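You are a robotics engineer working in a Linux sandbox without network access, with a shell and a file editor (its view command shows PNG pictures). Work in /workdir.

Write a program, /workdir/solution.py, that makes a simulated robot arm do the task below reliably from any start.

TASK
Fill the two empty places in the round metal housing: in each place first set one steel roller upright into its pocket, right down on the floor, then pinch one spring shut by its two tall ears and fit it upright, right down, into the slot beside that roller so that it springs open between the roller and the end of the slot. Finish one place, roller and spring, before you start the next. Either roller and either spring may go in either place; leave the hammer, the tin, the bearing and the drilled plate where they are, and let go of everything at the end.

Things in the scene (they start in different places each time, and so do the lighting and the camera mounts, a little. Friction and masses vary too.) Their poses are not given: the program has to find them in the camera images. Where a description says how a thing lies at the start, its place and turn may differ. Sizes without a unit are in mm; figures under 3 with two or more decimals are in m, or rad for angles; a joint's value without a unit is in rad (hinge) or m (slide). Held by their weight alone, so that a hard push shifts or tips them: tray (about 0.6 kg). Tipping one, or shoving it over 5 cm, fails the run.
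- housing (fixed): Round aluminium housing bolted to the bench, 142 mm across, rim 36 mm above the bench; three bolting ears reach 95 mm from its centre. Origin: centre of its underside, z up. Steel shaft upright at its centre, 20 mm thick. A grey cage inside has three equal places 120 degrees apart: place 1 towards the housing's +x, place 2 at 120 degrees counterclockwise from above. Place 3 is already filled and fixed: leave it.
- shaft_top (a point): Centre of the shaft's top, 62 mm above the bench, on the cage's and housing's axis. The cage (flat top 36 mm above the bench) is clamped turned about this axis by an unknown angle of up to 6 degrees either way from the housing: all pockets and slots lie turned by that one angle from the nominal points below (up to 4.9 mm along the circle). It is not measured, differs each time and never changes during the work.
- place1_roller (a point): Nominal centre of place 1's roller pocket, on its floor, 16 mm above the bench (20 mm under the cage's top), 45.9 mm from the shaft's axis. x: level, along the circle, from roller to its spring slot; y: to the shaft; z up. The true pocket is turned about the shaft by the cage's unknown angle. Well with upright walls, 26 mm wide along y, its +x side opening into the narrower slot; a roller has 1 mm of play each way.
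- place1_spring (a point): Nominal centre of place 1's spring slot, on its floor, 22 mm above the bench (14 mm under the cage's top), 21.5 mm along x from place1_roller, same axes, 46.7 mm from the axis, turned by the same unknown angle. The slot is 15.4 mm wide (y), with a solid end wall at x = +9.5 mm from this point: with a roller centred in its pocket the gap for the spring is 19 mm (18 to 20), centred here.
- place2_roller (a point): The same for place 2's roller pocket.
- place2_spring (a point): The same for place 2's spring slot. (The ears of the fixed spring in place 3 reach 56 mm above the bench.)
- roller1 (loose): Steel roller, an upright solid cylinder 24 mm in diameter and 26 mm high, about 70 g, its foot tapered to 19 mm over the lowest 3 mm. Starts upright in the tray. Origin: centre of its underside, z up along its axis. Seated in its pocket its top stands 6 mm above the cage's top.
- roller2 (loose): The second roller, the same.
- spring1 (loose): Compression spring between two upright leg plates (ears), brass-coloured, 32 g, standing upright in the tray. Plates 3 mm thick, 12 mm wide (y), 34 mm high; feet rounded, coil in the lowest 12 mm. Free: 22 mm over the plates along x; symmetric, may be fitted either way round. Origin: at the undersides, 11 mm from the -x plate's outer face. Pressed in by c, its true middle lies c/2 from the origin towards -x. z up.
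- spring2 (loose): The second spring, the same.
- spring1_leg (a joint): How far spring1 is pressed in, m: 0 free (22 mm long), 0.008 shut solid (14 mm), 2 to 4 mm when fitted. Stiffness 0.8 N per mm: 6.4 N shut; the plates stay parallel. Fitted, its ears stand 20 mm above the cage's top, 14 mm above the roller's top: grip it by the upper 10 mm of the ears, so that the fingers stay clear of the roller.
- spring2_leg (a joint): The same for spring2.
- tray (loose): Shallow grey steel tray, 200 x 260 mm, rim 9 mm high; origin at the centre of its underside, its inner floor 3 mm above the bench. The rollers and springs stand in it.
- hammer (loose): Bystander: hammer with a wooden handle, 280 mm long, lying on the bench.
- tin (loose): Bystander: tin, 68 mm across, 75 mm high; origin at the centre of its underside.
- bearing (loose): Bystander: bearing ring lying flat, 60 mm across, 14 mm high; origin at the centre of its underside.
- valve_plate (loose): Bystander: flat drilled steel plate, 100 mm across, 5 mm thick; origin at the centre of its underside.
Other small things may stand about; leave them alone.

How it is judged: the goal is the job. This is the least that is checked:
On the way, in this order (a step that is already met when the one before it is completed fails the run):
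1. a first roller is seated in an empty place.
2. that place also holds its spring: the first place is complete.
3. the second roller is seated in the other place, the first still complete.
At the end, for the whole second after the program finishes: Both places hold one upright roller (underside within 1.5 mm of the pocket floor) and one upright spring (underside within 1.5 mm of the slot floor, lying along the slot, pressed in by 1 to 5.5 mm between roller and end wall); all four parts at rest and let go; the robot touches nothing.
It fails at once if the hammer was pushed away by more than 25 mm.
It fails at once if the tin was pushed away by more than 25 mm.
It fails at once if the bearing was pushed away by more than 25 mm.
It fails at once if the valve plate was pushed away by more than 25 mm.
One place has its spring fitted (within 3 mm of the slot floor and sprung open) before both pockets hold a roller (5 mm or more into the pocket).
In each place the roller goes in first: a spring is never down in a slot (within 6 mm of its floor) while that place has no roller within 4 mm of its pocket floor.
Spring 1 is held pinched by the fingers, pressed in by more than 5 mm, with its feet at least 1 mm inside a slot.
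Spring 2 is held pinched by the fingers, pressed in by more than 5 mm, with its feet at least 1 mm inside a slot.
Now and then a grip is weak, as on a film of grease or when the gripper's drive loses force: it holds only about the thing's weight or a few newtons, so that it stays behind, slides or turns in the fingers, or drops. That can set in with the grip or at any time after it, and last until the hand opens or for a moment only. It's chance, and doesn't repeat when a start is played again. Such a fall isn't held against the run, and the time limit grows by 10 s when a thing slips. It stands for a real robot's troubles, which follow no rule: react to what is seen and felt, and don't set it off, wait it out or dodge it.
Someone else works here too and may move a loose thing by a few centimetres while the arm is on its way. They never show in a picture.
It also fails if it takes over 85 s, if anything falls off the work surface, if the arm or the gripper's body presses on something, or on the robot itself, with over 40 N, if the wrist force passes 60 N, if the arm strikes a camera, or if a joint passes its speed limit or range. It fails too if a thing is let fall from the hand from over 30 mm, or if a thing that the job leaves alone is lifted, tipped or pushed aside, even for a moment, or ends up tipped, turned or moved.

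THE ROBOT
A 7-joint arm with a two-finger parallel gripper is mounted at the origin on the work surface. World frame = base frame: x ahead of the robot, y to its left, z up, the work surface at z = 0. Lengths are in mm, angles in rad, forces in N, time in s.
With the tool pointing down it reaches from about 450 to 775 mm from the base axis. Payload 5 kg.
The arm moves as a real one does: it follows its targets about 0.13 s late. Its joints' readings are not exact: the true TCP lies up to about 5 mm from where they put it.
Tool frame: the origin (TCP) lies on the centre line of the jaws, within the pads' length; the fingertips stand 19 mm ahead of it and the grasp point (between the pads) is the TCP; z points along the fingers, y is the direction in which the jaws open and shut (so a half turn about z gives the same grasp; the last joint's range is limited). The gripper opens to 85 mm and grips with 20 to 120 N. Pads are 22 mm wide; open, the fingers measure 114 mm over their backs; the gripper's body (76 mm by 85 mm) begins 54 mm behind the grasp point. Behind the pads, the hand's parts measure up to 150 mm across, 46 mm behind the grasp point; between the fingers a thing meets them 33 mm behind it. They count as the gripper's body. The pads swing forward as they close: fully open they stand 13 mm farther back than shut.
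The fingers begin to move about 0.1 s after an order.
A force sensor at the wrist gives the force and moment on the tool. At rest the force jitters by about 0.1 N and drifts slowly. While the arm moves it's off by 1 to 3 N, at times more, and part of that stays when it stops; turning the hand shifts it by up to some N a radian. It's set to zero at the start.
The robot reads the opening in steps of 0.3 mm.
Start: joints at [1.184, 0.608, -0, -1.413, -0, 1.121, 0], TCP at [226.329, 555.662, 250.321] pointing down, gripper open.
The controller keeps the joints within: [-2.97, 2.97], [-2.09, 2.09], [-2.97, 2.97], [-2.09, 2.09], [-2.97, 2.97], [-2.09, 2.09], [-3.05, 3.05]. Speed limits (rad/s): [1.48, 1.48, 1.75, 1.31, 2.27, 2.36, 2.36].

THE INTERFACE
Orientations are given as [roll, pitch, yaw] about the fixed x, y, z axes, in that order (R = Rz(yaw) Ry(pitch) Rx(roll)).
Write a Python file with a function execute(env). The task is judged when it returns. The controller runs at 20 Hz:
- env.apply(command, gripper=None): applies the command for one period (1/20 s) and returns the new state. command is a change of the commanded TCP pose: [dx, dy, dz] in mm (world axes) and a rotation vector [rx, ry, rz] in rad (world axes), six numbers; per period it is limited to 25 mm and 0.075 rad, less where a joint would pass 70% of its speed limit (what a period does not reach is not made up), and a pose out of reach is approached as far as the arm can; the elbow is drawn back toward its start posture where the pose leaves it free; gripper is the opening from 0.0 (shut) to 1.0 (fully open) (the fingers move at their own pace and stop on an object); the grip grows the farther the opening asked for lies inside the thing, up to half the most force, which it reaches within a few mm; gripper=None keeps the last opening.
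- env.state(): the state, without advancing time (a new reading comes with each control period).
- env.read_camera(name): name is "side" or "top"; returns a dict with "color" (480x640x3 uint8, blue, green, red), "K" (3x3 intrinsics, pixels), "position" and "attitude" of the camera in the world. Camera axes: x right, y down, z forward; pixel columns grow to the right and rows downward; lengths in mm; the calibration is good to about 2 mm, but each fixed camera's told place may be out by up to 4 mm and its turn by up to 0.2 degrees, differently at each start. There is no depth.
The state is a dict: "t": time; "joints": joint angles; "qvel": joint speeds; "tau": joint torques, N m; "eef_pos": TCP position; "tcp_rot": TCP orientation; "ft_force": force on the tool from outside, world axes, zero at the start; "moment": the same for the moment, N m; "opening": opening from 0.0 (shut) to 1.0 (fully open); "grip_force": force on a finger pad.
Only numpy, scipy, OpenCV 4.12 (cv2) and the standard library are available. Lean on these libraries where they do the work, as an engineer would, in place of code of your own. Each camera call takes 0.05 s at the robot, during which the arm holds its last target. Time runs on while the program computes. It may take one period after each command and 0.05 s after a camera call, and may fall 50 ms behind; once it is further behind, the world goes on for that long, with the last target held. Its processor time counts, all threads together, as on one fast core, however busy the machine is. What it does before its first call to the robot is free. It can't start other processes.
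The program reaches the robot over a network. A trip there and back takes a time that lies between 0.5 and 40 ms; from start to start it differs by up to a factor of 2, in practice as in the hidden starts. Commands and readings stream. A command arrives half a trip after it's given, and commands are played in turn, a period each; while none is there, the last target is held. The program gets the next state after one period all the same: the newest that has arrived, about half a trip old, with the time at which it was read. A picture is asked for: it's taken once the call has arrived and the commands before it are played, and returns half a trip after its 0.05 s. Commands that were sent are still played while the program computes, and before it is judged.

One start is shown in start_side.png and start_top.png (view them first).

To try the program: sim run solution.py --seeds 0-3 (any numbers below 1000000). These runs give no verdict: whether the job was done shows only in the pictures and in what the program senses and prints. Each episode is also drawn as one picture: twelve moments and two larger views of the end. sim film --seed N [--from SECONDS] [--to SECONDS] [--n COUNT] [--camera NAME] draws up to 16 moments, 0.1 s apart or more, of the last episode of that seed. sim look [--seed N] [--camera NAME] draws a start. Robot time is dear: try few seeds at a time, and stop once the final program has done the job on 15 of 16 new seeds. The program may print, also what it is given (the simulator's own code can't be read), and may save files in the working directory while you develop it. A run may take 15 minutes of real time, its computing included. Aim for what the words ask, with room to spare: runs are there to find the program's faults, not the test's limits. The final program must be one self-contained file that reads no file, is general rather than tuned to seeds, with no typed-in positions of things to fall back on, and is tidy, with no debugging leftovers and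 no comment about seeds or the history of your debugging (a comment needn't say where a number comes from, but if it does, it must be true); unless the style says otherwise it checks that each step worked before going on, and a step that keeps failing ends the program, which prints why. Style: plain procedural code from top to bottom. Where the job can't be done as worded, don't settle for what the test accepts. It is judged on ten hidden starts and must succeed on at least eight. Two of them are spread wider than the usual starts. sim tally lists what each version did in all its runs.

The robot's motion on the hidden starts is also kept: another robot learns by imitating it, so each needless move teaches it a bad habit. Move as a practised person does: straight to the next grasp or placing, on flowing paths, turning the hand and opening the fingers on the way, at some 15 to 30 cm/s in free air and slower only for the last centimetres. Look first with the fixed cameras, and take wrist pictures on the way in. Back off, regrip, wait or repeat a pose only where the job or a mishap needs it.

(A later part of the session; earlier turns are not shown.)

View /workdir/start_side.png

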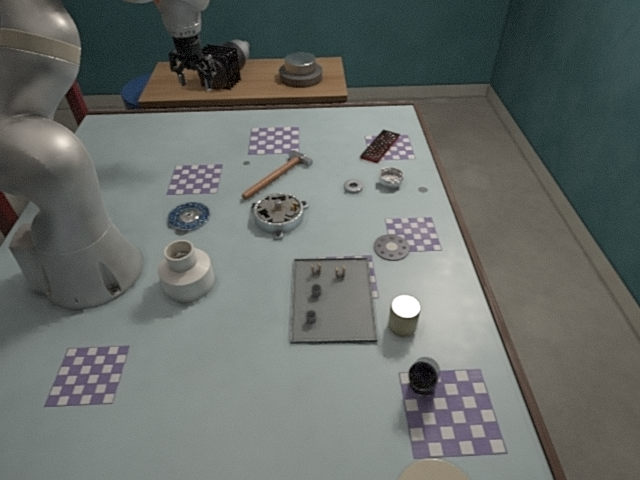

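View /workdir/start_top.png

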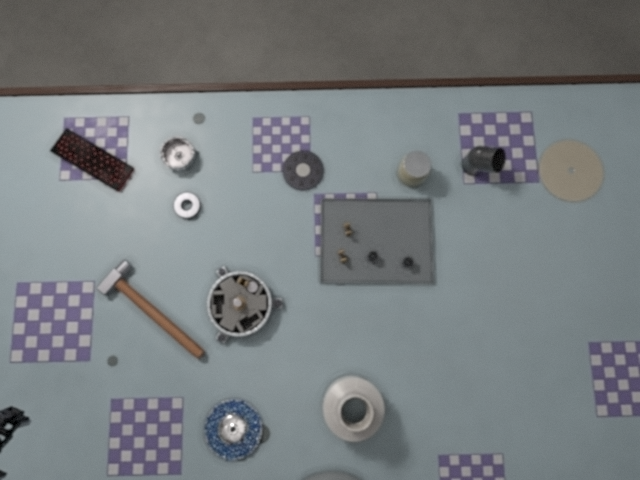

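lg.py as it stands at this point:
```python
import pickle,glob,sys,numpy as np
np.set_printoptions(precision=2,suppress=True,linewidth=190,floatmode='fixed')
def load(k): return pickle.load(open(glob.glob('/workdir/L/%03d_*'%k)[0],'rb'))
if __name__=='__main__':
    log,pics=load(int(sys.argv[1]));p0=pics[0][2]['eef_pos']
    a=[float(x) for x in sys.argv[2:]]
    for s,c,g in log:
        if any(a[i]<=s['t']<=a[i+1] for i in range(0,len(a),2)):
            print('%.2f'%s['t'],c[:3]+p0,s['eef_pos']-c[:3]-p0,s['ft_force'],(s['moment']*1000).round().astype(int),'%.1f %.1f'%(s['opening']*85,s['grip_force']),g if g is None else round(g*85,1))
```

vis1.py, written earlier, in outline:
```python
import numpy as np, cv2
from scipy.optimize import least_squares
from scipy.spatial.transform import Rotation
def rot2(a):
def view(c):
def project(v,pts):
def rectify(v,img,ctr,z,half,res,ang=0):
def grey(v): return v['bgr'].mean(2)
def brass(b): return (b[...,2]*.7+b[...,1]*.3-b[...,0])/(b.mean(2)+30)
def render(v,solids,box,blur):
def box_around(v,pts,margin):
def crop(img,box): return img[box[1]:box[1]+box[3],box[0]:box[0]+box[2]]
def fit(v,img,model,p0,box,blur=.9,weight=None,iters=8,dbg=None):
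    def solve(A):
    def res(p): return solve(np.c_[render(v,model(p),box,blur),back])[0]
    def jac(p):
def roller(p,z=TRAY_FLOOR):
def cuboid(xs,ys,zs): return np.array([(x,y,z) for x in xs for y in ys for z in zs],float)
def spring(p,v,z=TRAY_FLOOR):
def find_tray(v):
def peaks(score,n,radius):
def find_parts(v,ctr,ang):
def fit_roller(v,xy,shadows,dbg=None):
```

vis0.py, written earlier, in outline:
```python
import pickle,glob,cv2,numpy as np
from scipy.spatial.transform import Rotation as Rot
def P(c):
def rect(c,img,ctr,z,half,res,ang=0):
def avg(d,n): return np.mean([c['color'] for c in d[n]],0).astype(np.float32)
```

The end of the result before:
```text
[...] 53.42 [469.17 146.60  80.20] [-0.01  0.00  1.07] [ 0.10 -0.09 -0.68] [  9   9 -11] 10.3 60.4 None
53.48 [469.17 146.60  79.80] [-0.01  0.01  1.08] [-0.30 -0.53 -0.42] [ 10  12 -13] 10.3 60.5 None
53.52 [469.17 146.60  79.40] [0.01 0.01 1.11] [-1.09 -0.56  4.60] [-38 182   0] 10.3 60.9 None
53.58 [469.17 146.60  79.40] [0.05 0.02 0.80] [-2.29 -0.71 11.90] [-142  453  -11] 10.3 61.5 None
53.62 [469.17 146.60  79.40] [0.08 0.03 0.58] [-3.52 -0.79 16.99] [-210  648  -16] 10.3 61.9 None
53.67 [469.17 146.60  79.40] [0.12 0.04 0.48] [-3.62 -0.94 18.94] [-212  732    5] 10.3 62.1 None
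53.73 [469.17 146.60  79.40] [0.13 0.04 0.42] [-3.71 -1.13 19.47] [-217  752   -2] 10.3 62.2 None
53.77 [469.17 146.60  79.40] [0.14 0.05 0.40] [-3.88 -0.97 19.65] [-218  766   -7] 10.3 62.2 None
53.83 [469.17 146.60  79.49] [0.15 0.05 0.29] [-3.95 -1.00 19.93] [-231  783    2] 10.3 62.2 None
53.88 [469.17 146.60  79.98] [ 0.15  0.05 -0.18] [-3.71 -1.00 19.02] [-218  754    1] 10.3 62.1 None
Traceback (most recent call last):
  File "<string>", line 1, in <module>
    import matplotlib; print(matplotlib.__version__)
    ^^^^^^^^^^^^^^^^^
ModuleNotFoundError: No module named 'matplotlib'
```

```bash
cd /workdir; cat > v.py <<'E'
from lg import *
from vis1 import *
log,pics=load(0);ims=[]
for n,c,s,i in pics[2:]:
    if n!='side':continue
    v=view(c);u=project(v,s['eef_pos']).round().astype(int)
    im=cv2.resize(np.clip((v['bgr'][u[1]-35:u[1]+30,u[0]-32:u[0]+33]/255)**.7*290,0,255).astype(np.uint8),None,fx=7,fy=7,interpolation=cv2.INTER_CUBIC)
    R=Rotation.from_euler('xyz',s['tcp_rot']).as_matrix();w=s['opening']*85/2
    for p in [(x,y,17) for x in(-11,11) for y in (-w,w)]:
        q=(project(v,s['eef_pos']+R@p+(0,0,-2))-u+(32,35)+.5)*7
        cv2.circle(im,tuple(q.astype(int)),2,(0,0,255),-1)
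    cv2.putText(im,'%.1f'%s['t'],(5,20),0,.6,(0,255,255));ims.append(im)
ims+=[ims[0]*0]*(16-len(ims))
cv2.imwrite('o1.png',np.vstack([np.hstack(ims[i:i+4]) for i in (0,4,8,12)]))
E
python3 v.py
```

View /workdir/o1.png

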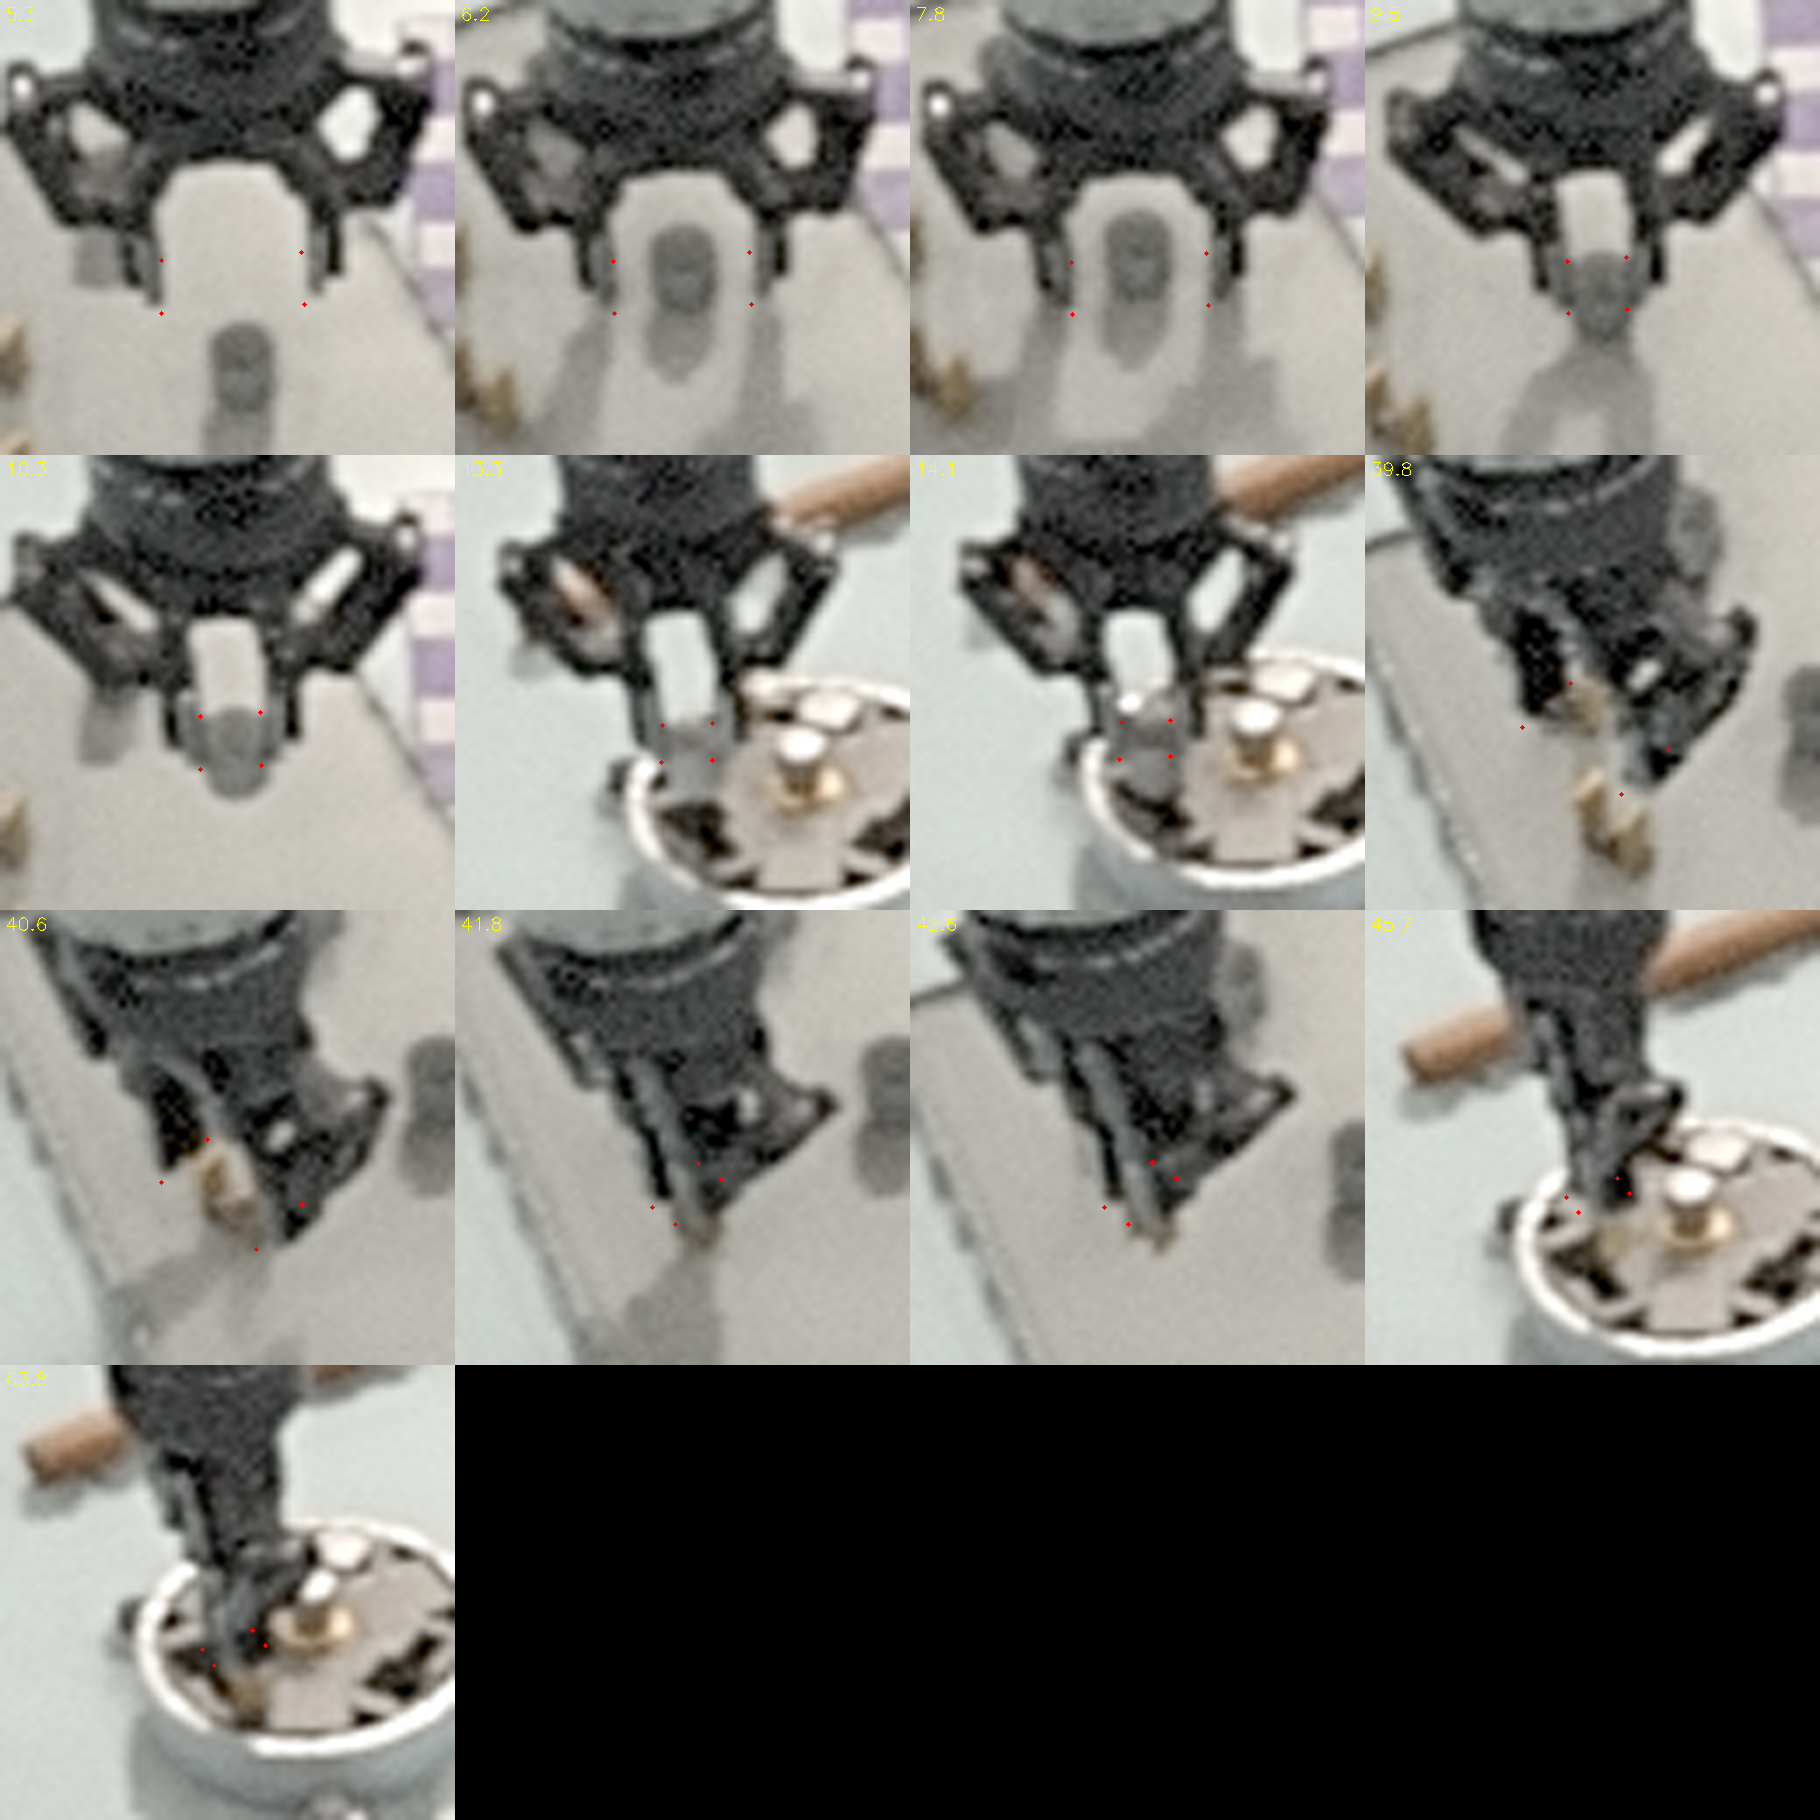

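```bash
cd /workdir; cat > hand.py <<'E'
from vis1 import *
from lg import *
def slab(pts,half): return np.array([(x,y,z) for y,z in pts for x in (-half,half)],float)
def bar(a,b,r,half):
    c=CIRC[::2,:2]*r
    return slab(np.r_[c+a,c+b],half)
S0=np.array([11,8,7,13,5,18,5,12,6,8,37,20,72,30,12,0.])
def hand(tcp,yaw,w,S=S0):
    th=np.arcsin((w/2-5.7)/57.5);q=.7-th
    pivot=np.array([13.2,-83]);joint=pivot+57.5*np.array([np.sin(th),np.cos(th)])
    heel=joint+(18,-6.5);drive=np.array([30.6,-89]);knee=drive+rot2(q)@(31.5,-3.8)
    tip=joint[1]+44.5
    fing=[(1,slab([(w/2,tip),(w/2+S[1],tip),(w/2,tip-37.5),(w/2+S[1],tip-37.5)],S[0])),
      (0,slab([(w/2+S[1],tip-S[2]),(w/2+S[3],tip-S[2]-S[15]),(w/2+S[1],joint[1]),(w/2+S[3],joint[1])],S[9])),
      (0,bar(pivot,joint,S[4],S[5])),(0,bar(joint,heel,S[8],S[14])),(0,bar(heel,knee,S[6],S[7])),(0,bar(drive,knee,5,7))]
    so=[(l,p*(1,s,1)) for l,p in fing for s in (-1,1)]
    so.append((0,np.r_[CIRC*S[10]+(0,0,-150),CIRC*S[10]+(0,0,-115),cuboid((-S[11],S[11]),(-S[13],S[13]),(-S[12],))]))
    R=np.diag([1.,1,1]);R[:2,:2]=rot2(yaw);R=R@np.diag([1,-1,-1])
    return [(l,p@R.T+tcp) for l,p in so]
def prep(v,ref,s,ez):
    tcp=s['eef_pos']-(0,0,ez);yaw=s['tcp_rot'][2];w=s['opening']*85
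    pts=np.vstack([p for _,p in hand(tcp,yaw,w)]);pts=pts[pts[:,2]<tcp[2]+95]
    box=box_around(v,pts,5)
    return v,crop(grey(v),box).ravel(),crop(grey(ref),box).ravel(),box,tcp,yaw,w
def resid(J,d,S,img=False):
    v,g,r,box,tcp,yaw,w=J
    m=render(v,hand(tcp+(d[0],d[1],0),yaw,w,S),box,.6)[:,:2]
    gx,gy=np.meshgrid(np.linspace(-1,1,box[2]),np.linspace(-1,1,box[3]))
    b=r*(1-m.sum(1));A=np.c_[m,b,b*gx.ravel(),b*gy.ravel()]
    c=np.linalg.lstsq(A,g,rcond=None)[0]
    if img: return np.hstack([x.reshape(box[3],box[2]) for x in (g,A@c,128+2*(g-A@c))])
    return A@c-g
def lsq(f,x0,h=.7,n=12):
    x0=np.array(x0,float)
    return x0+3*least_squares(lambda x:f(x0+3*x),0*x0,lambda x:3*np.array([f(x0+3*x+d)-f(x0+3*x-d) for d in h*np.eye(len(x))]).T/(2*h),max_nfev=n,loss='soft_l1',f_scale=10).x
if __name__=='__main__':
    log,pics=load(0);ref=view(pics[1][1])
    P=[(c,s) for n,c,s,i in pics[2:] if n=='side']
    Js=[prep(view(c),ref,s,2.3) for c,s in P]
    S=S0;ds=[np.zeros(2)]*len(Js);use=[0,1,7,8]
    for it in range(3):
        ds=[lsq(lambda d:resid(J,d,S),d) for J,d in zip(Js,ds)]
        print(np.array(ds).T)
        S=lsq(lambda S:np.concatenate([resid(Js[i],ds[i],S) for i in use]+[(S-S0)*10]),S);print(S)
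    ims=[cv2.resize(resid(Js[i],ds[i],S,True),(900,300),interpolation=cv2.INTER_NEAREST) for i in (0,1,2,4,5,7,8,11)]
    cv2.imwrite('o1.png',np.clip(np.vstack([np.hstack(ims[i:i+2]) for i in (0,2,4,6)]),0,255).astype(np.uint8))
E
OMP_NUM_THREADS=1 python3 hand.py
```

View /workdir/o1.png

```text
[[ 1.53  1.43  1.33  1.39  1.56  2.54  2.38  2.03  1.73  1.89  1.88  2.54  2.40]
 [-0.98 -0.75 -1.25 -0.22 -0.65  0.15 -0.41  2.20  2.13  0.43  0.46  2.51  2.23]]
[ 7.60  7.43  6.93 12.88  4.69 14.14  4.77 12.26  6.58  5.32 35.58 13.27 60.77 29.77  5.29  1.87]
[[ 1.45  1.42  1.37  1.36  1.41  2.41  2.37  2.06  1.94  2.04  2.15  2.09  1.74]
 [-1.35 -1.03 -1.01 -0.52 -0.93 -1.07 -1.58  0.97  0.75  0.28  0.22 -0.59  0.18]]
[ 7.42  7.15  6.01 12.88  4.85 13.66  4.86 11.86  5.90  4.69 35.57 12.27 59.98 29.86  5.72  3.57]
[[ 1.45  1.42  1.36  1.36  1.49  2.41  2.33  2.03  1.94  1.89  2.09  2.11  1.79]
 [-1.40 -1.03 -1.20 -0.52 -1.07 -1.08 -1.60  0.49  0.75  0.10 -0.04 -1.12 -0.70]]
[ 7.42  7.15  6.02 12.88  4.85 13.65  4.86 11.84  5.89  4.68 35.57 12.26 59.98 29.86  5.72  3.57]
```

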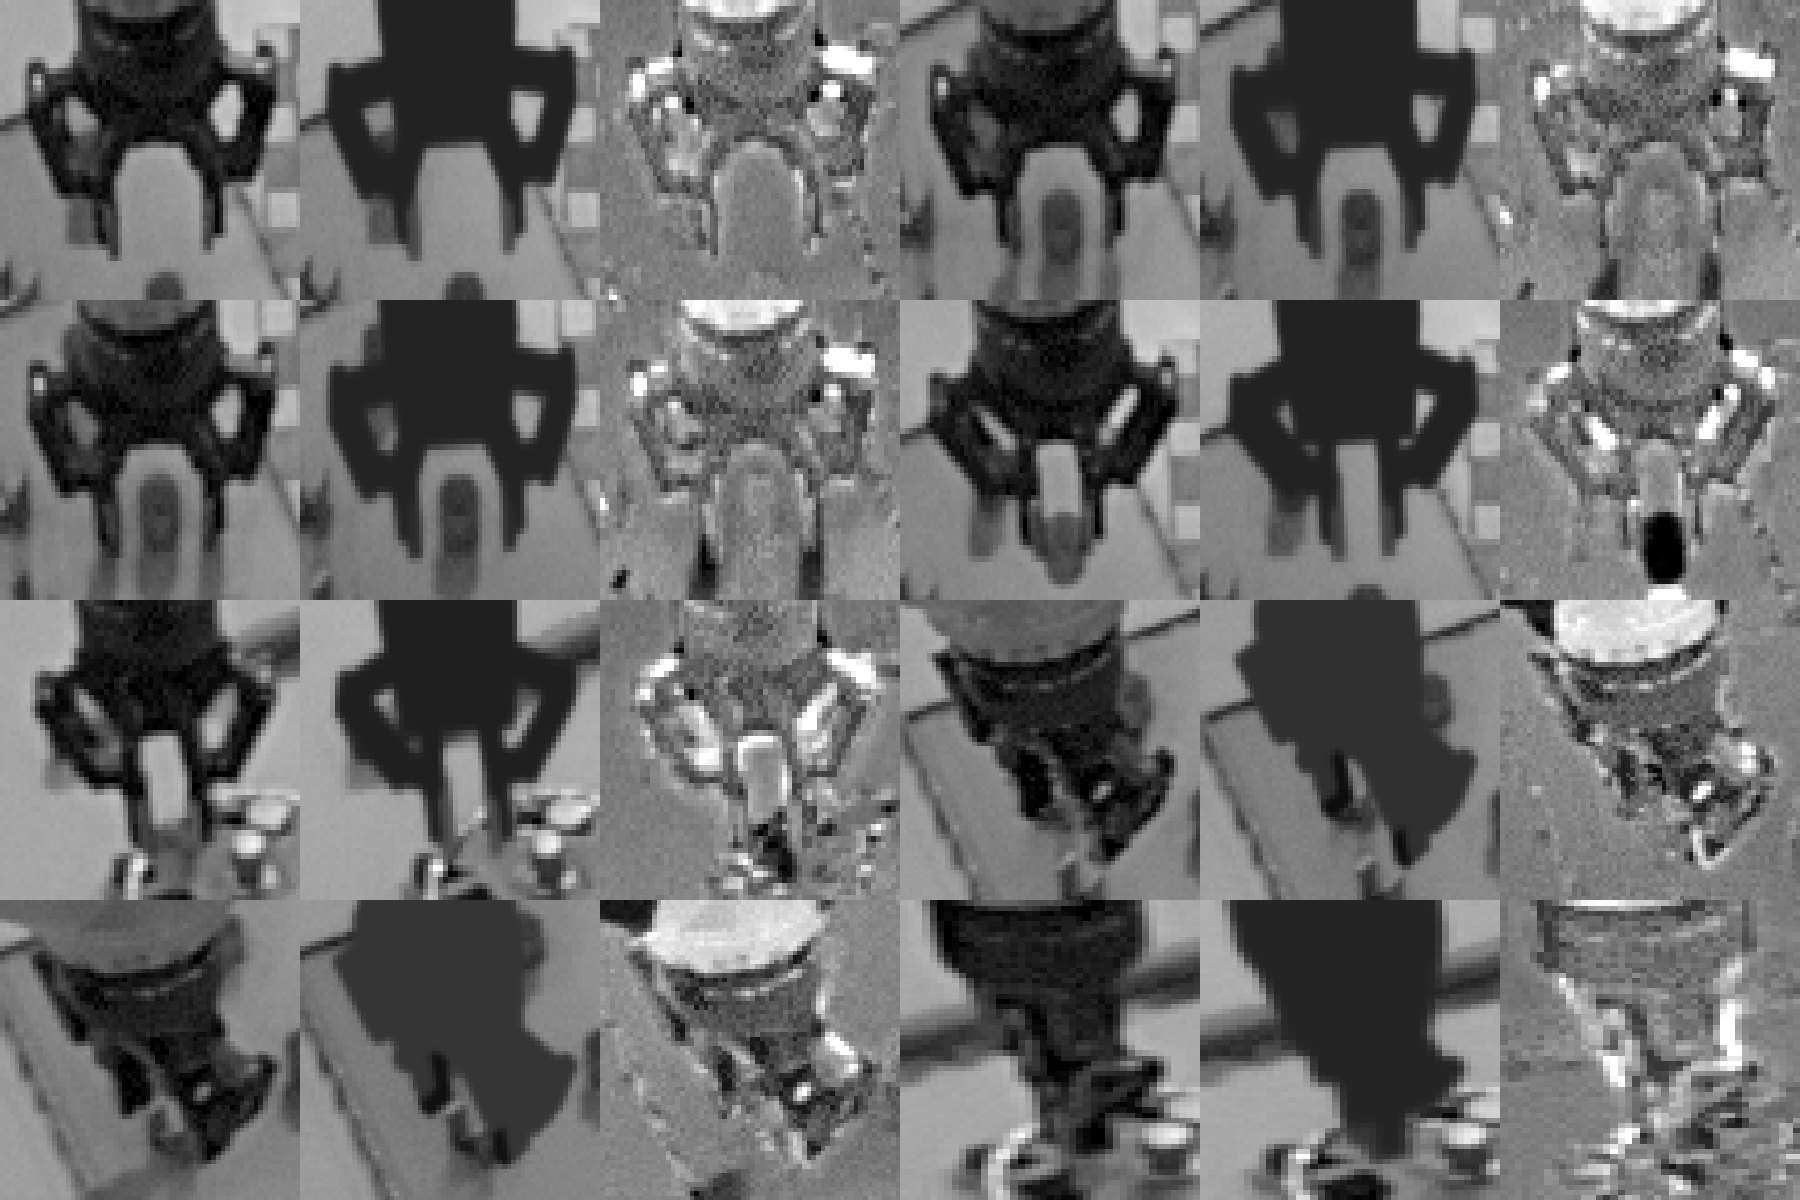

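```bash
cd /workdir; cat > p1_vision.py <<'E'
"""Fit a roller and a spring into each of the two empty places of the housing.

The top camera finds the cage and the parts. The side camera sees the hand beside them, which ties
the pictures to the arm's own coordinates; one light touch on the tray does the same for height.
Each part is then lowered into its place under force control. Lengths are in mm.
"""
import cv2
import numpy as np
from scipy.optimize import least_squares
from scipy.spatial.transform import Rotation

TRAY_FLOOR = 3.0
CAGE_TOP = 36.0
WORK_CENTRE = np.array([560.0, 0.0])

# seat: centre in the cage's frame (radial, tangential); entry: height of the first thing its foot can meet;
# depth: how much of its top the pads take; the last four are openings of the hand.
KINDS = {
    'roller': dict(height=26.0, seat=(45.0, -9.0), floor=16.0, entry=36.0, depth=4.7,
                   approach=40.0, squeeze=19.0, held=21.3, release=31.0),
    'spring': dict(height=34.0, seat=(45.0, 12.6), floor=22.0, entry=42.0, depth=9.0,
                   approach=36.0, squeeze=9.0, held=11.5, release=29.0),
}


# ---------------------------------------------------------------- geometry and pictures

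def rot2(angle):
    return np.array([[np.cos(angle), -np.sin(angle)], [np.sin(angle), np.cos(angle)]])


def rot3(angle):
    return np.block([[rot2(angle), np.zeros((2, 1))], [0, 0, 1]])


def cuboid(xs, ys, zs):
    return np.array([(x, y, z) for x in xs for y in ys for z in zs], float)


CIRCLE = np.array([(np.cos(a), np.sin(a), 0) for a in np.arange(20) * np.pi / 10])


def make_view(shot):
    turn = Rotation.from_euler('xyz', shot['attitude']).as_matrix()
    position = np.array(shot['position'], float)
    colour = shot['color'].astype(np.float32)
    grey = cv2.transform(colour, np.full((1, 3), 1 / 3))
    brass = cv2.transform(colour, np.array([[-1, 0.3, 0.7]])) / (grey + 30)
    return dict(matrix=shot['K'] @ np.c_[turn.T, -turn.T @ position], position=position, grey=grey, brass=brass)


def project(view, points):
    uvw = np.asarray(points, float) @ view['matrix'][:, :3].T + view['matrix'][:, 3]
    return uvw[..., :2] / uvw[..., 2:]


def rectify(view, image, centre, z, half, scale, angle=0.0):
    """Resample a picture on a level square at height z: columns along its x, rows along its y."""
    size = round(2 * half / scale) + 1
    plane = np.block([[rot2(angle), np.c_[centre]], [0, 0, z], [0, 0, 1]])
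    grid = np.array([[scale, 0, -half], [0, scale, -half], [0, 0, 1]])
    return cv2.warpPerspective(image, view['matrix'] @ plane @ grid, (size, size),
                               flags=cv2.INTER_LINEAR | cv2.WARP_INVERSE_MAP, borderMode=cv2.BORDER_REPLICATE)


def window(view, points, margin):
    """The pixel box (column, row, width, height) around some world points."""
    uv = project(view, points)
    low = np.clip(np.floor(uv.min(0)) - margin, 0, (630, 470)).astype(int)
    high = np.clip(np.ceil(uv.max(0)) + margin, 9, (639, 479)).astype(int)
    return (*low, *(high - low + 1))


def crop(image, box):
    return image[box[1]:box[1] + box[3], box[0]:box[0] + box[2]].ravel()


def render(view, solids, box, blur):
    """Draw convex solids, given as (layer, corners) from back to front; returns pixels x 4 layer shares."""
    fine = 6
    canvas = np.zeros((box[3] * fine, box[2] * fine, 4), np.uint8)
    for layer, corners in solids:
        uv = ((project(view, corners) - box[:2] + 0.5) * fine - 0.5) * 16
        cv2.fillConvexPoly(canvas, cv2.convexHull(uv.round().astype(np.int32)),
                           [255 * (k == layer) for k in range(4)], shift=4)
    shares = cv2.resize(canvas, box[2:], interpolation=cv2.INTER_AREA).astype(np.float32) / 255
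    return cv2.GaussianBlur(shares, (0, 0), blur).reshape(-1, 4)


def fit_model(view, image, model, start, box, blur, weight=1.0, behind=None):
    """Fit model(pose) to a picture, each layer taking whatever brightness suits it.

    The background is a smooth ramp, or the picture `behind` under such a ramp. Returns the pose, the share of
    the picture's variance that the model explains, and each layer's contrast against the background.
    """
    data = crop(image, box) * weight
    u, v = np.meshgrid(np.linspace(-1, 1, box[2]), np.linspace(-1, 1, box[3]))
    ramp = np.c_[np.ones(u.size), u.ravel(), v.ravel()]
    ground = ramp if behind is None else ramp * crop(behind, box)[:, None]

    def regress(columns):
        columns = columns * np.reshape(weight, (-1, 1))
        gains = np.linalg.solve(columns.T @ columns + 1e-4 * np.eye(columns.shape[1]), columns.T @ data)
        return columns @ gains - data, gains

    def compare(pose):
        layers = render(view, model(pose), box, blur)
        return regress(np.c_[layers, ground * (1 - layers.sum(1, keepdims=True))])

    def slopes(pose):
        return np.array([compare(pose + d)[0] - compare(pose - d)[0] for d in 0.5 * np.eye(len(pose))]).T

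    start = np.array(start, float)
    result = least_squares(lambda d: compare(start + 3 * d)[0], 0 * start, lambda d: 3 * slopes(start + 3 * d),
                           max_nfev=7, ftol=2e-3)
    pose = start + 3 * result.x
    error, gains = compare(pose)
    return pose, 1 - (error ** 2).sum() / (regress(ground)[0] ** 2).sum(), gains[:4] - gains[4]


def peaks(score, count, radius):
    """The highest points of a score map that lie at least `radius` pixels apart, as (column, row)."""
    score = score.astype(np.float32)
    found = []
    for _ in range(count):
        spot = cv2.minMaxLoc(score)[3]
        found.append(np.array(spot, float))
        cv2.circle(score, spot, radius, -9, -1)
    return found


# ---------------------------------------------------------------- the cage

POCKET = cuboid((32, 58), (-22, 1.5), (CAGE_TOP,))
SLOT = cuboid((37.3, 52.7), (0, 22), (CAGE_TOP,))
CORNER_GAP = np.array([(36.6, 30, CAGE_TOP), (56.5, 30, CAGE_TOP), (45.4, 45.2, CAGE_TOP)])
THIRD = 2 * np.pi / 3


def cage_holes(angle):
    """The dark openings in the cage's top, around its centre: the two empty places and six corner gaps."""
    places = [(0, hole @ rot3(angle + k * THIRD).T) for k in (0, 1) for hole in (POCKET, SLOT)]
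    gaps = [(1, CORNER_GAP * (1, side, 1) @ rot3(angle + k * THIRD).T) for k in (0, 1, 2) for side in (-1, 1)]
    return places + gaps


def cage_pattern(angle, scale):
    half = round(72 / scale)
    pattern = np.zeros((2 * half + 1, 2 * half + 1), np.float32)
    cv2.circle(pattern, (half, half), round(68 / scale), 0.6, round(5 / scale))
    for _, hole in cage_holes(angle):
        outline = cv2.convexHull(((hole[:, :2] / scale + half) * 16).round().astype(np.int32))
        cv2.fillConvexPoly(pattern, outline, -1, shift=4)
    return cv2.GaussianBlur(pattern, (0, 0), 0.8)


def best_match(image, patterns, method):
    """The best of several (angle, pattern) in a square picture: score, offset from its middle in pixels, angle."""
    score, spot, angle, size = max((*cv2.minMaxLoc(cv2.matchTemplate(image, pattern, method))[1::2], angle, len(pattern))
                                   for angle, pattern in patterns)
    return score, np.array(spot) + (size - len(image)) / 2, angle


def refine_cage(view, centre, angle):
    box = window(view, CIRCLE * 62 + (*centre, CAGE_TOP), 1)
    shaft = np.r_[CIRCLE * 18 + (0, 0, CAGE_TOP), CIRCLE * 14 + (0, 0, 64)]
    filled = cuboid((31, 59), (-24, 25), (CAGE_TOP, 52)) @ rot3(angle + 2 * THIRD).T
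    solids = [(0, CIRCLE * 61 + (0, 0, CAGE_TOP)), (1, shaft), (1, filled)]
    flat = render(view, [(layer, s + (*centre, 0)) for layer, s in solids], box, 0.5)[:, 0]
    pose, quality, _ = fit_model(view, view['grey'],
                                 lambda p: [(layer, s + (p[0], p[1], 0)) for layer, s in cage_holes(p[2] / 45)],
                                 (*centre, 45 * angle), box, 0.8, weight=flat)
    return pose[:2], pose[2] / 45, quality


def find_cage(top, side):
    """The cage's centre as each camera has it, and the direction of place 1."""
    scale = 3.0
    patterns = [(a, cage_pattern(a, scale)) for a in np.radians(np.arange(0, 360, 5))]
    level = rectify(top, top['grey'], WORK_CENTRE, CAGE_TOP, 450, scale)
    _, offset, angle = best_match(level, patterns, cv2.TM_CCOEFF_NORMED)
    centre, angle, quality = refine_cage(top, WORK_CENTRE + offset * scale, angle)
    if quality < 0.5:
        raise RuntimeError('the housing was not found')
    level = rectify(side, side['grey'], centre, CAGE_TOP, 92, 2.0)
    _, offset, _ = best_match(level, [(angle, cage_pattern(angle, 2.0))], cv2.TM_CCOEFF_NORMED)
    return centre, refine_cage(side, centre + offset * 2.0, angle)[0], angle


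# ---------------------------------------------------------------- the tray and the parts

def find_tray(top):
    """Centre and turn of the tray: a thin dark rectangle."""
    scale, patterns = 4.0, []
    level = np.log(rectify(top, cv2.GaussianBlur(top['grey'], (0, 0), 0.7), WORK_CENTRE, 6, 560, scale) + 10)
    lines = np.minimum(cv2.morphologyEx(level, cv2.MORPH_BLACKHAT, np.ones((5, 5))), 0.1)
    for angle in np.radians(np.arange(0, 180, 2)):
        pattern = np.zeros((91, 91), np.float32)
        for inset, value in ((0, 2), (12, -1), (-12, -1)):
            corners = np.array([(-1, -1), (1, -1), (1, 1), (-1, 1)]) * (99 - inset, 129 - inset) @ rot2(angle).T
            cv2.polylines(pattern, [((corners / scale + 45) * 16).round().astype(np.int32)], True, value, shift=4)
        pattern = cv2.GaussianBlur(pattern, (0, 0), 0.8)
        patterns.append((angle, pattern / np.abs(pattern).sum()))
    _, offset, angle = best_match(lines, patterns, cv2.TM_CCORR)
    return WORK_CENTRE + offset * scale, angle


def roller_solids(pose, z):
    """A standing roller at pose[:2], its shadow's end lying pose[2:] away."""
    base = np.array([pose[0], pose[1], z])
    lid = CIRCLE * 12 + base + (0, 0, 26)
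    shadow = np.r_[CIRCLE * 11 + base, CIRCLE * 12 + base + (pose[2], pose[3], 0)]
    return [(2, shadow), (0, np.r_[CIRCLE * 9.5 + base, CIRCLE * 12 + base + (0, 0, 3), lid]), (1, lid)]


def spring_solids(pose, z, eye):
    """A standing spring at pose[:2], its length along the direction pose[2] / 10."""
    turn, base = rot3(pose[2] / 10), np.array([pose[0], pose[1], z])
    sides = (-1, 1) if turn[:, 0] @ (eye - base) > 0 else (1, -1)
    far, near = ([(2, cuboid((8 * s, 11 * s), (-6, 6), (0, 12))), (0, cuboid((8 * s, 11 * s), (-6, 6), (12, 34)))]
                 for s in sides)
    coil = [(1, cuboid((-8, 8), (-4, 4), (2, 11)))]
    return [(layer, solid @ turn.T + base) for layer, solid in far + coil + near]


def fit_part(view, kind, starts, z=TRAY_FLOOR):
    """Fit a standing part from each starting pose; returns the best (pose, quality, contrast)."""
    x, y = starts[0][:2]
    if kind == 'roller':
        box = window(view, cuboid((x - 25, x + 25), (y - 25, y + 25), (z, z + 17)), 1)
        fits = [fit_model(view, view['grey'], lambda p: roller_solids(p, z), s, box, 0.9) for s in starts]
    else:
        box = window(view, cuboid((x - 16, x + 16), (y - 16, y + 16), (z, z + 34)), 2)
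        fits = [fit_model(view, view['brass'], lambda p: spring_solids(p, z, view['position']), s, box, 1.2)
                for s in starts]
    return max(fits, key=lambda fit: fit[1])


def first_guesses(kind, xy):
    angles = np.arange(3) * np.pi / 3
    if kind == 'roller':
        return [(*xy, 18 * np.cos(2 * a), 18 * np.sin(2 * a)) for a in angles]
    return [(*xy, 10 * a) for a in angles]


def find_parts(top, side, tray):
    """The two rollers and two springs in the tray, each with its pose as either camera has it."""
    centre, angle = tray
    scale, half = 2.0, 130
    inside = np.zeros((131, 131), np.float32)
    inside[8:-8, 23:-23] = 1
    brass = cv2.GaussianBlur(rectify(top, top['brass'], centre, 22, half, scale, angle), (0, 0), 3.5)
    springs = peaks(np.where(inside, brass, -9), 2, 14)
    for spot in springs:
        cv2.circle(inside, spot.astype(int), 13, 0, -1)
    grey = np.log(rectify(top, top['grey'], centre, 22, half, scale, angle) + 10)
    rollers = peaks(np.where(inside, -cv2.GaussianBlur(grey, (0, 0), 3), -9), 2, 17)
    parts = []
    for kind, spots in (('roller', rollers), ('spring', springs)):
        for spot in spots:
            xy = centre + rot2(angle) @ (spot * scale - half)
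            pose, quality, _ = fit_part(top, kind, first_guesses(kind, xy))
            if quality < 0.5:
                raise RuntimeError(f'a {kind} was not found in the tray')
            parts.append(dict(kind=kind, pose=pose, q=quality))
    return parts


# ---------------------------------------------------------------- the hand in the side picture

def tip_reach(opening):
    """How far the fingertips stand ahead of the TCP: they swing on 57.5 mm links."""
    return np.sqrt(57.5 ** 2 - (opening / 2 - 5.7) ** 2) - 38.2


def hand_solids(tcp, yaw, opening):
    def slab(outline, half_width):
        return np.array([(x, y, z) for y, z in outline for x in (-half_width, half_width)])

    def link(a, b, radius, half_width):
        ring = CIRCLE[::2, :2] * radius
        return slab(np.r_[ring + a, ring + b], half_width)

    pad, tip = opening / 2, tip_reach(opening)
    pivot, drive = np.array([13.2, -83]), np.array([30.6, -89])
    knuckle = np.array([pad + 7.5, tip - 44.5])
    heel = knuckle + (18, -6.5)
    knee = drive + rot2(0.7 - np.arcsin((pad - 5.7) / 57.5)) @ (31.5, -3.8)
    finger = [(2, link(drive, knee, 5, 6)),
              (1, cuboid((-S[0], S[0]), (pad, pad + S[1]), (tip - 37.5, tip))),
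              (0, cuboid((-S[9], S[9]), (pad + S[1], pad + S[3]), (knuckle[1], tip - S[2]))),
              (0, link(pivot, knuckle, S[4], S[5])), (0, link(knuckle, heel, S[8], S[14])), (0, link(heel, knee, S[6], S[7]))]
    solids = [(layer, solid * (1, side, 1)) for layer, solid in finger for side in (-1, 1)]
    solids.append((0, np.r_[CIRCLE * S[10] - (0, 0, 155), CIRCLE * S[10] - (0, 0, S[15]), cuboid((-S[11], S[11]), (-S[13], S[13]), (-S[12],))]))
    solids.append((3, np.r_[CIRCLE * S[16] - (0, 0, S[17]), CIRCLE * S[16] - (0, 0, 240)]))
    turn = rot3(yaw) @ np.diag([1, -1, -1])
    return [(layer, solid @ turn.T + tcp) for layer, solid in solids]


S = np.array([9, 7.2, 7, 12.9, 4.8, 13.6, 4.8, 11.8, 5.9, 5, 35.6, 12.3, 60, 30, 5.7, 115, 42, 155])


def find_hand(view, empty, tcp, yaw, opening, guess):
    """How far from `tcp` the side camera sees the hand, on the level; `empty` is its picture without the arm."""
    corners = np.vstack([solid for _, solid in hand_solids(tcp + (*guess, 0), yaw, opening)])
    box = window(view, corners[corners[:, 2] < tcp[2] + 95], 4)
    offset, quality, _ = fit_model(view, view['grey'], lambda p: hand_solids(tcp + (*p, 0), yaw, opening),
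                                   guess, box, 0.6, behind=empty['grey'])
    return offset, quality
E
cat > t1.py <<'E'
from p1_vision import *
from vis0 import D
import time
np.set_printoptions(precision=1,suppress=True,linewidth=170,floatmode='fixed',sign=' ')
A=[]
for d in D:
    t0=time.process_time();v=make_view(d['top'][0]);s=make_view(d['side'][0])
    c,cs,a=find_cage(v,s);t1=time.process_time();tr=find_tray(v);t2=time.process_time();P=find_parts(v,s,tr)
    print(c,cs-c,'%.1f %.1f'%(np.degrees(a),np.degrees(refine_cage(s,cs,a)[1]-a)),'q %.2f %.2f'%(refine_cage(v,c,a)[2],refine_cage(s,cs,a)[2]),tr[0],round(np.degrees(tr[1])),'%.2f %.2f %.2f'%(t1-t0,t2-t1,time.process_time()-t2))
    for p in P:
        st=p['pose'].copy();st[:2]+=cs-c
        f=fit_part(s,p['kind'],[st]);print('    ',p['kind'],p['pose'],'%.2f'%p['q'],(f[0]-st),'%.2f'%f[1],f[2]*(1 if p['kind']=='roller' else 100));A.append((f[0]-st)[:3])
A=np.array(A).reshape(-1,2,2,3);print(A.mean((0,2)),A.std((0,2)),np.diff(A,axis=2).std((0,2)),(A[:,0].mean(1)-A[:,1].mean(1)).std(0))
E
OMP_NUM_THREADS=1 python3 t1.py
```

```text
[ 519.0  102.6] [-4.8 -1.2] 188.3 -0.1 q 0.88 0.86 [ 440.0 -232.0] 6 0.19 0.08 0.18
     roller [ 406.0 -236.9    4.0  -23.6] 0.95 [ 1.3 -2.4  0.1  6.1] 0.96 [ -77.7  -76.8  -32.4 -131.1]
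     roller [ 490.0 -234.9   -2.2    7.7] 0.89 [-0.4  2.4  1.0 -1.8] 0.85 [ -65.6  -69.8 -203.5 -127.2]
     spring [ 454.6 -293.2   16.0] 0.96 [ 0.7 -0.8  0.3] 0.95 [ 28.6 -28.3  11.5  -5.1]
     spring [ 425.7 -159.0    4.6] 0.92 [ 0.0  2.7  0.2] 0.87 [11.9  3.3  9.4 -6.2]
Traceback (most recent call last):
  File "/workdir/t1.py", line 8, in <module>
    c,cs,a=find_cage(v,s);t1=time.process_time();tr=find_tray(v);t2=time.process_time();P=find_parts(v,s,tr)
                                                                                          ~~~~~~~~~~^^^^^^^^
  File "/workdir/p1_vision.py", line 264, in find_parts
    raise RuntimeError(f'a {kind} was not found in the tray')
RuntimeError: a roller was not found in the tray
```

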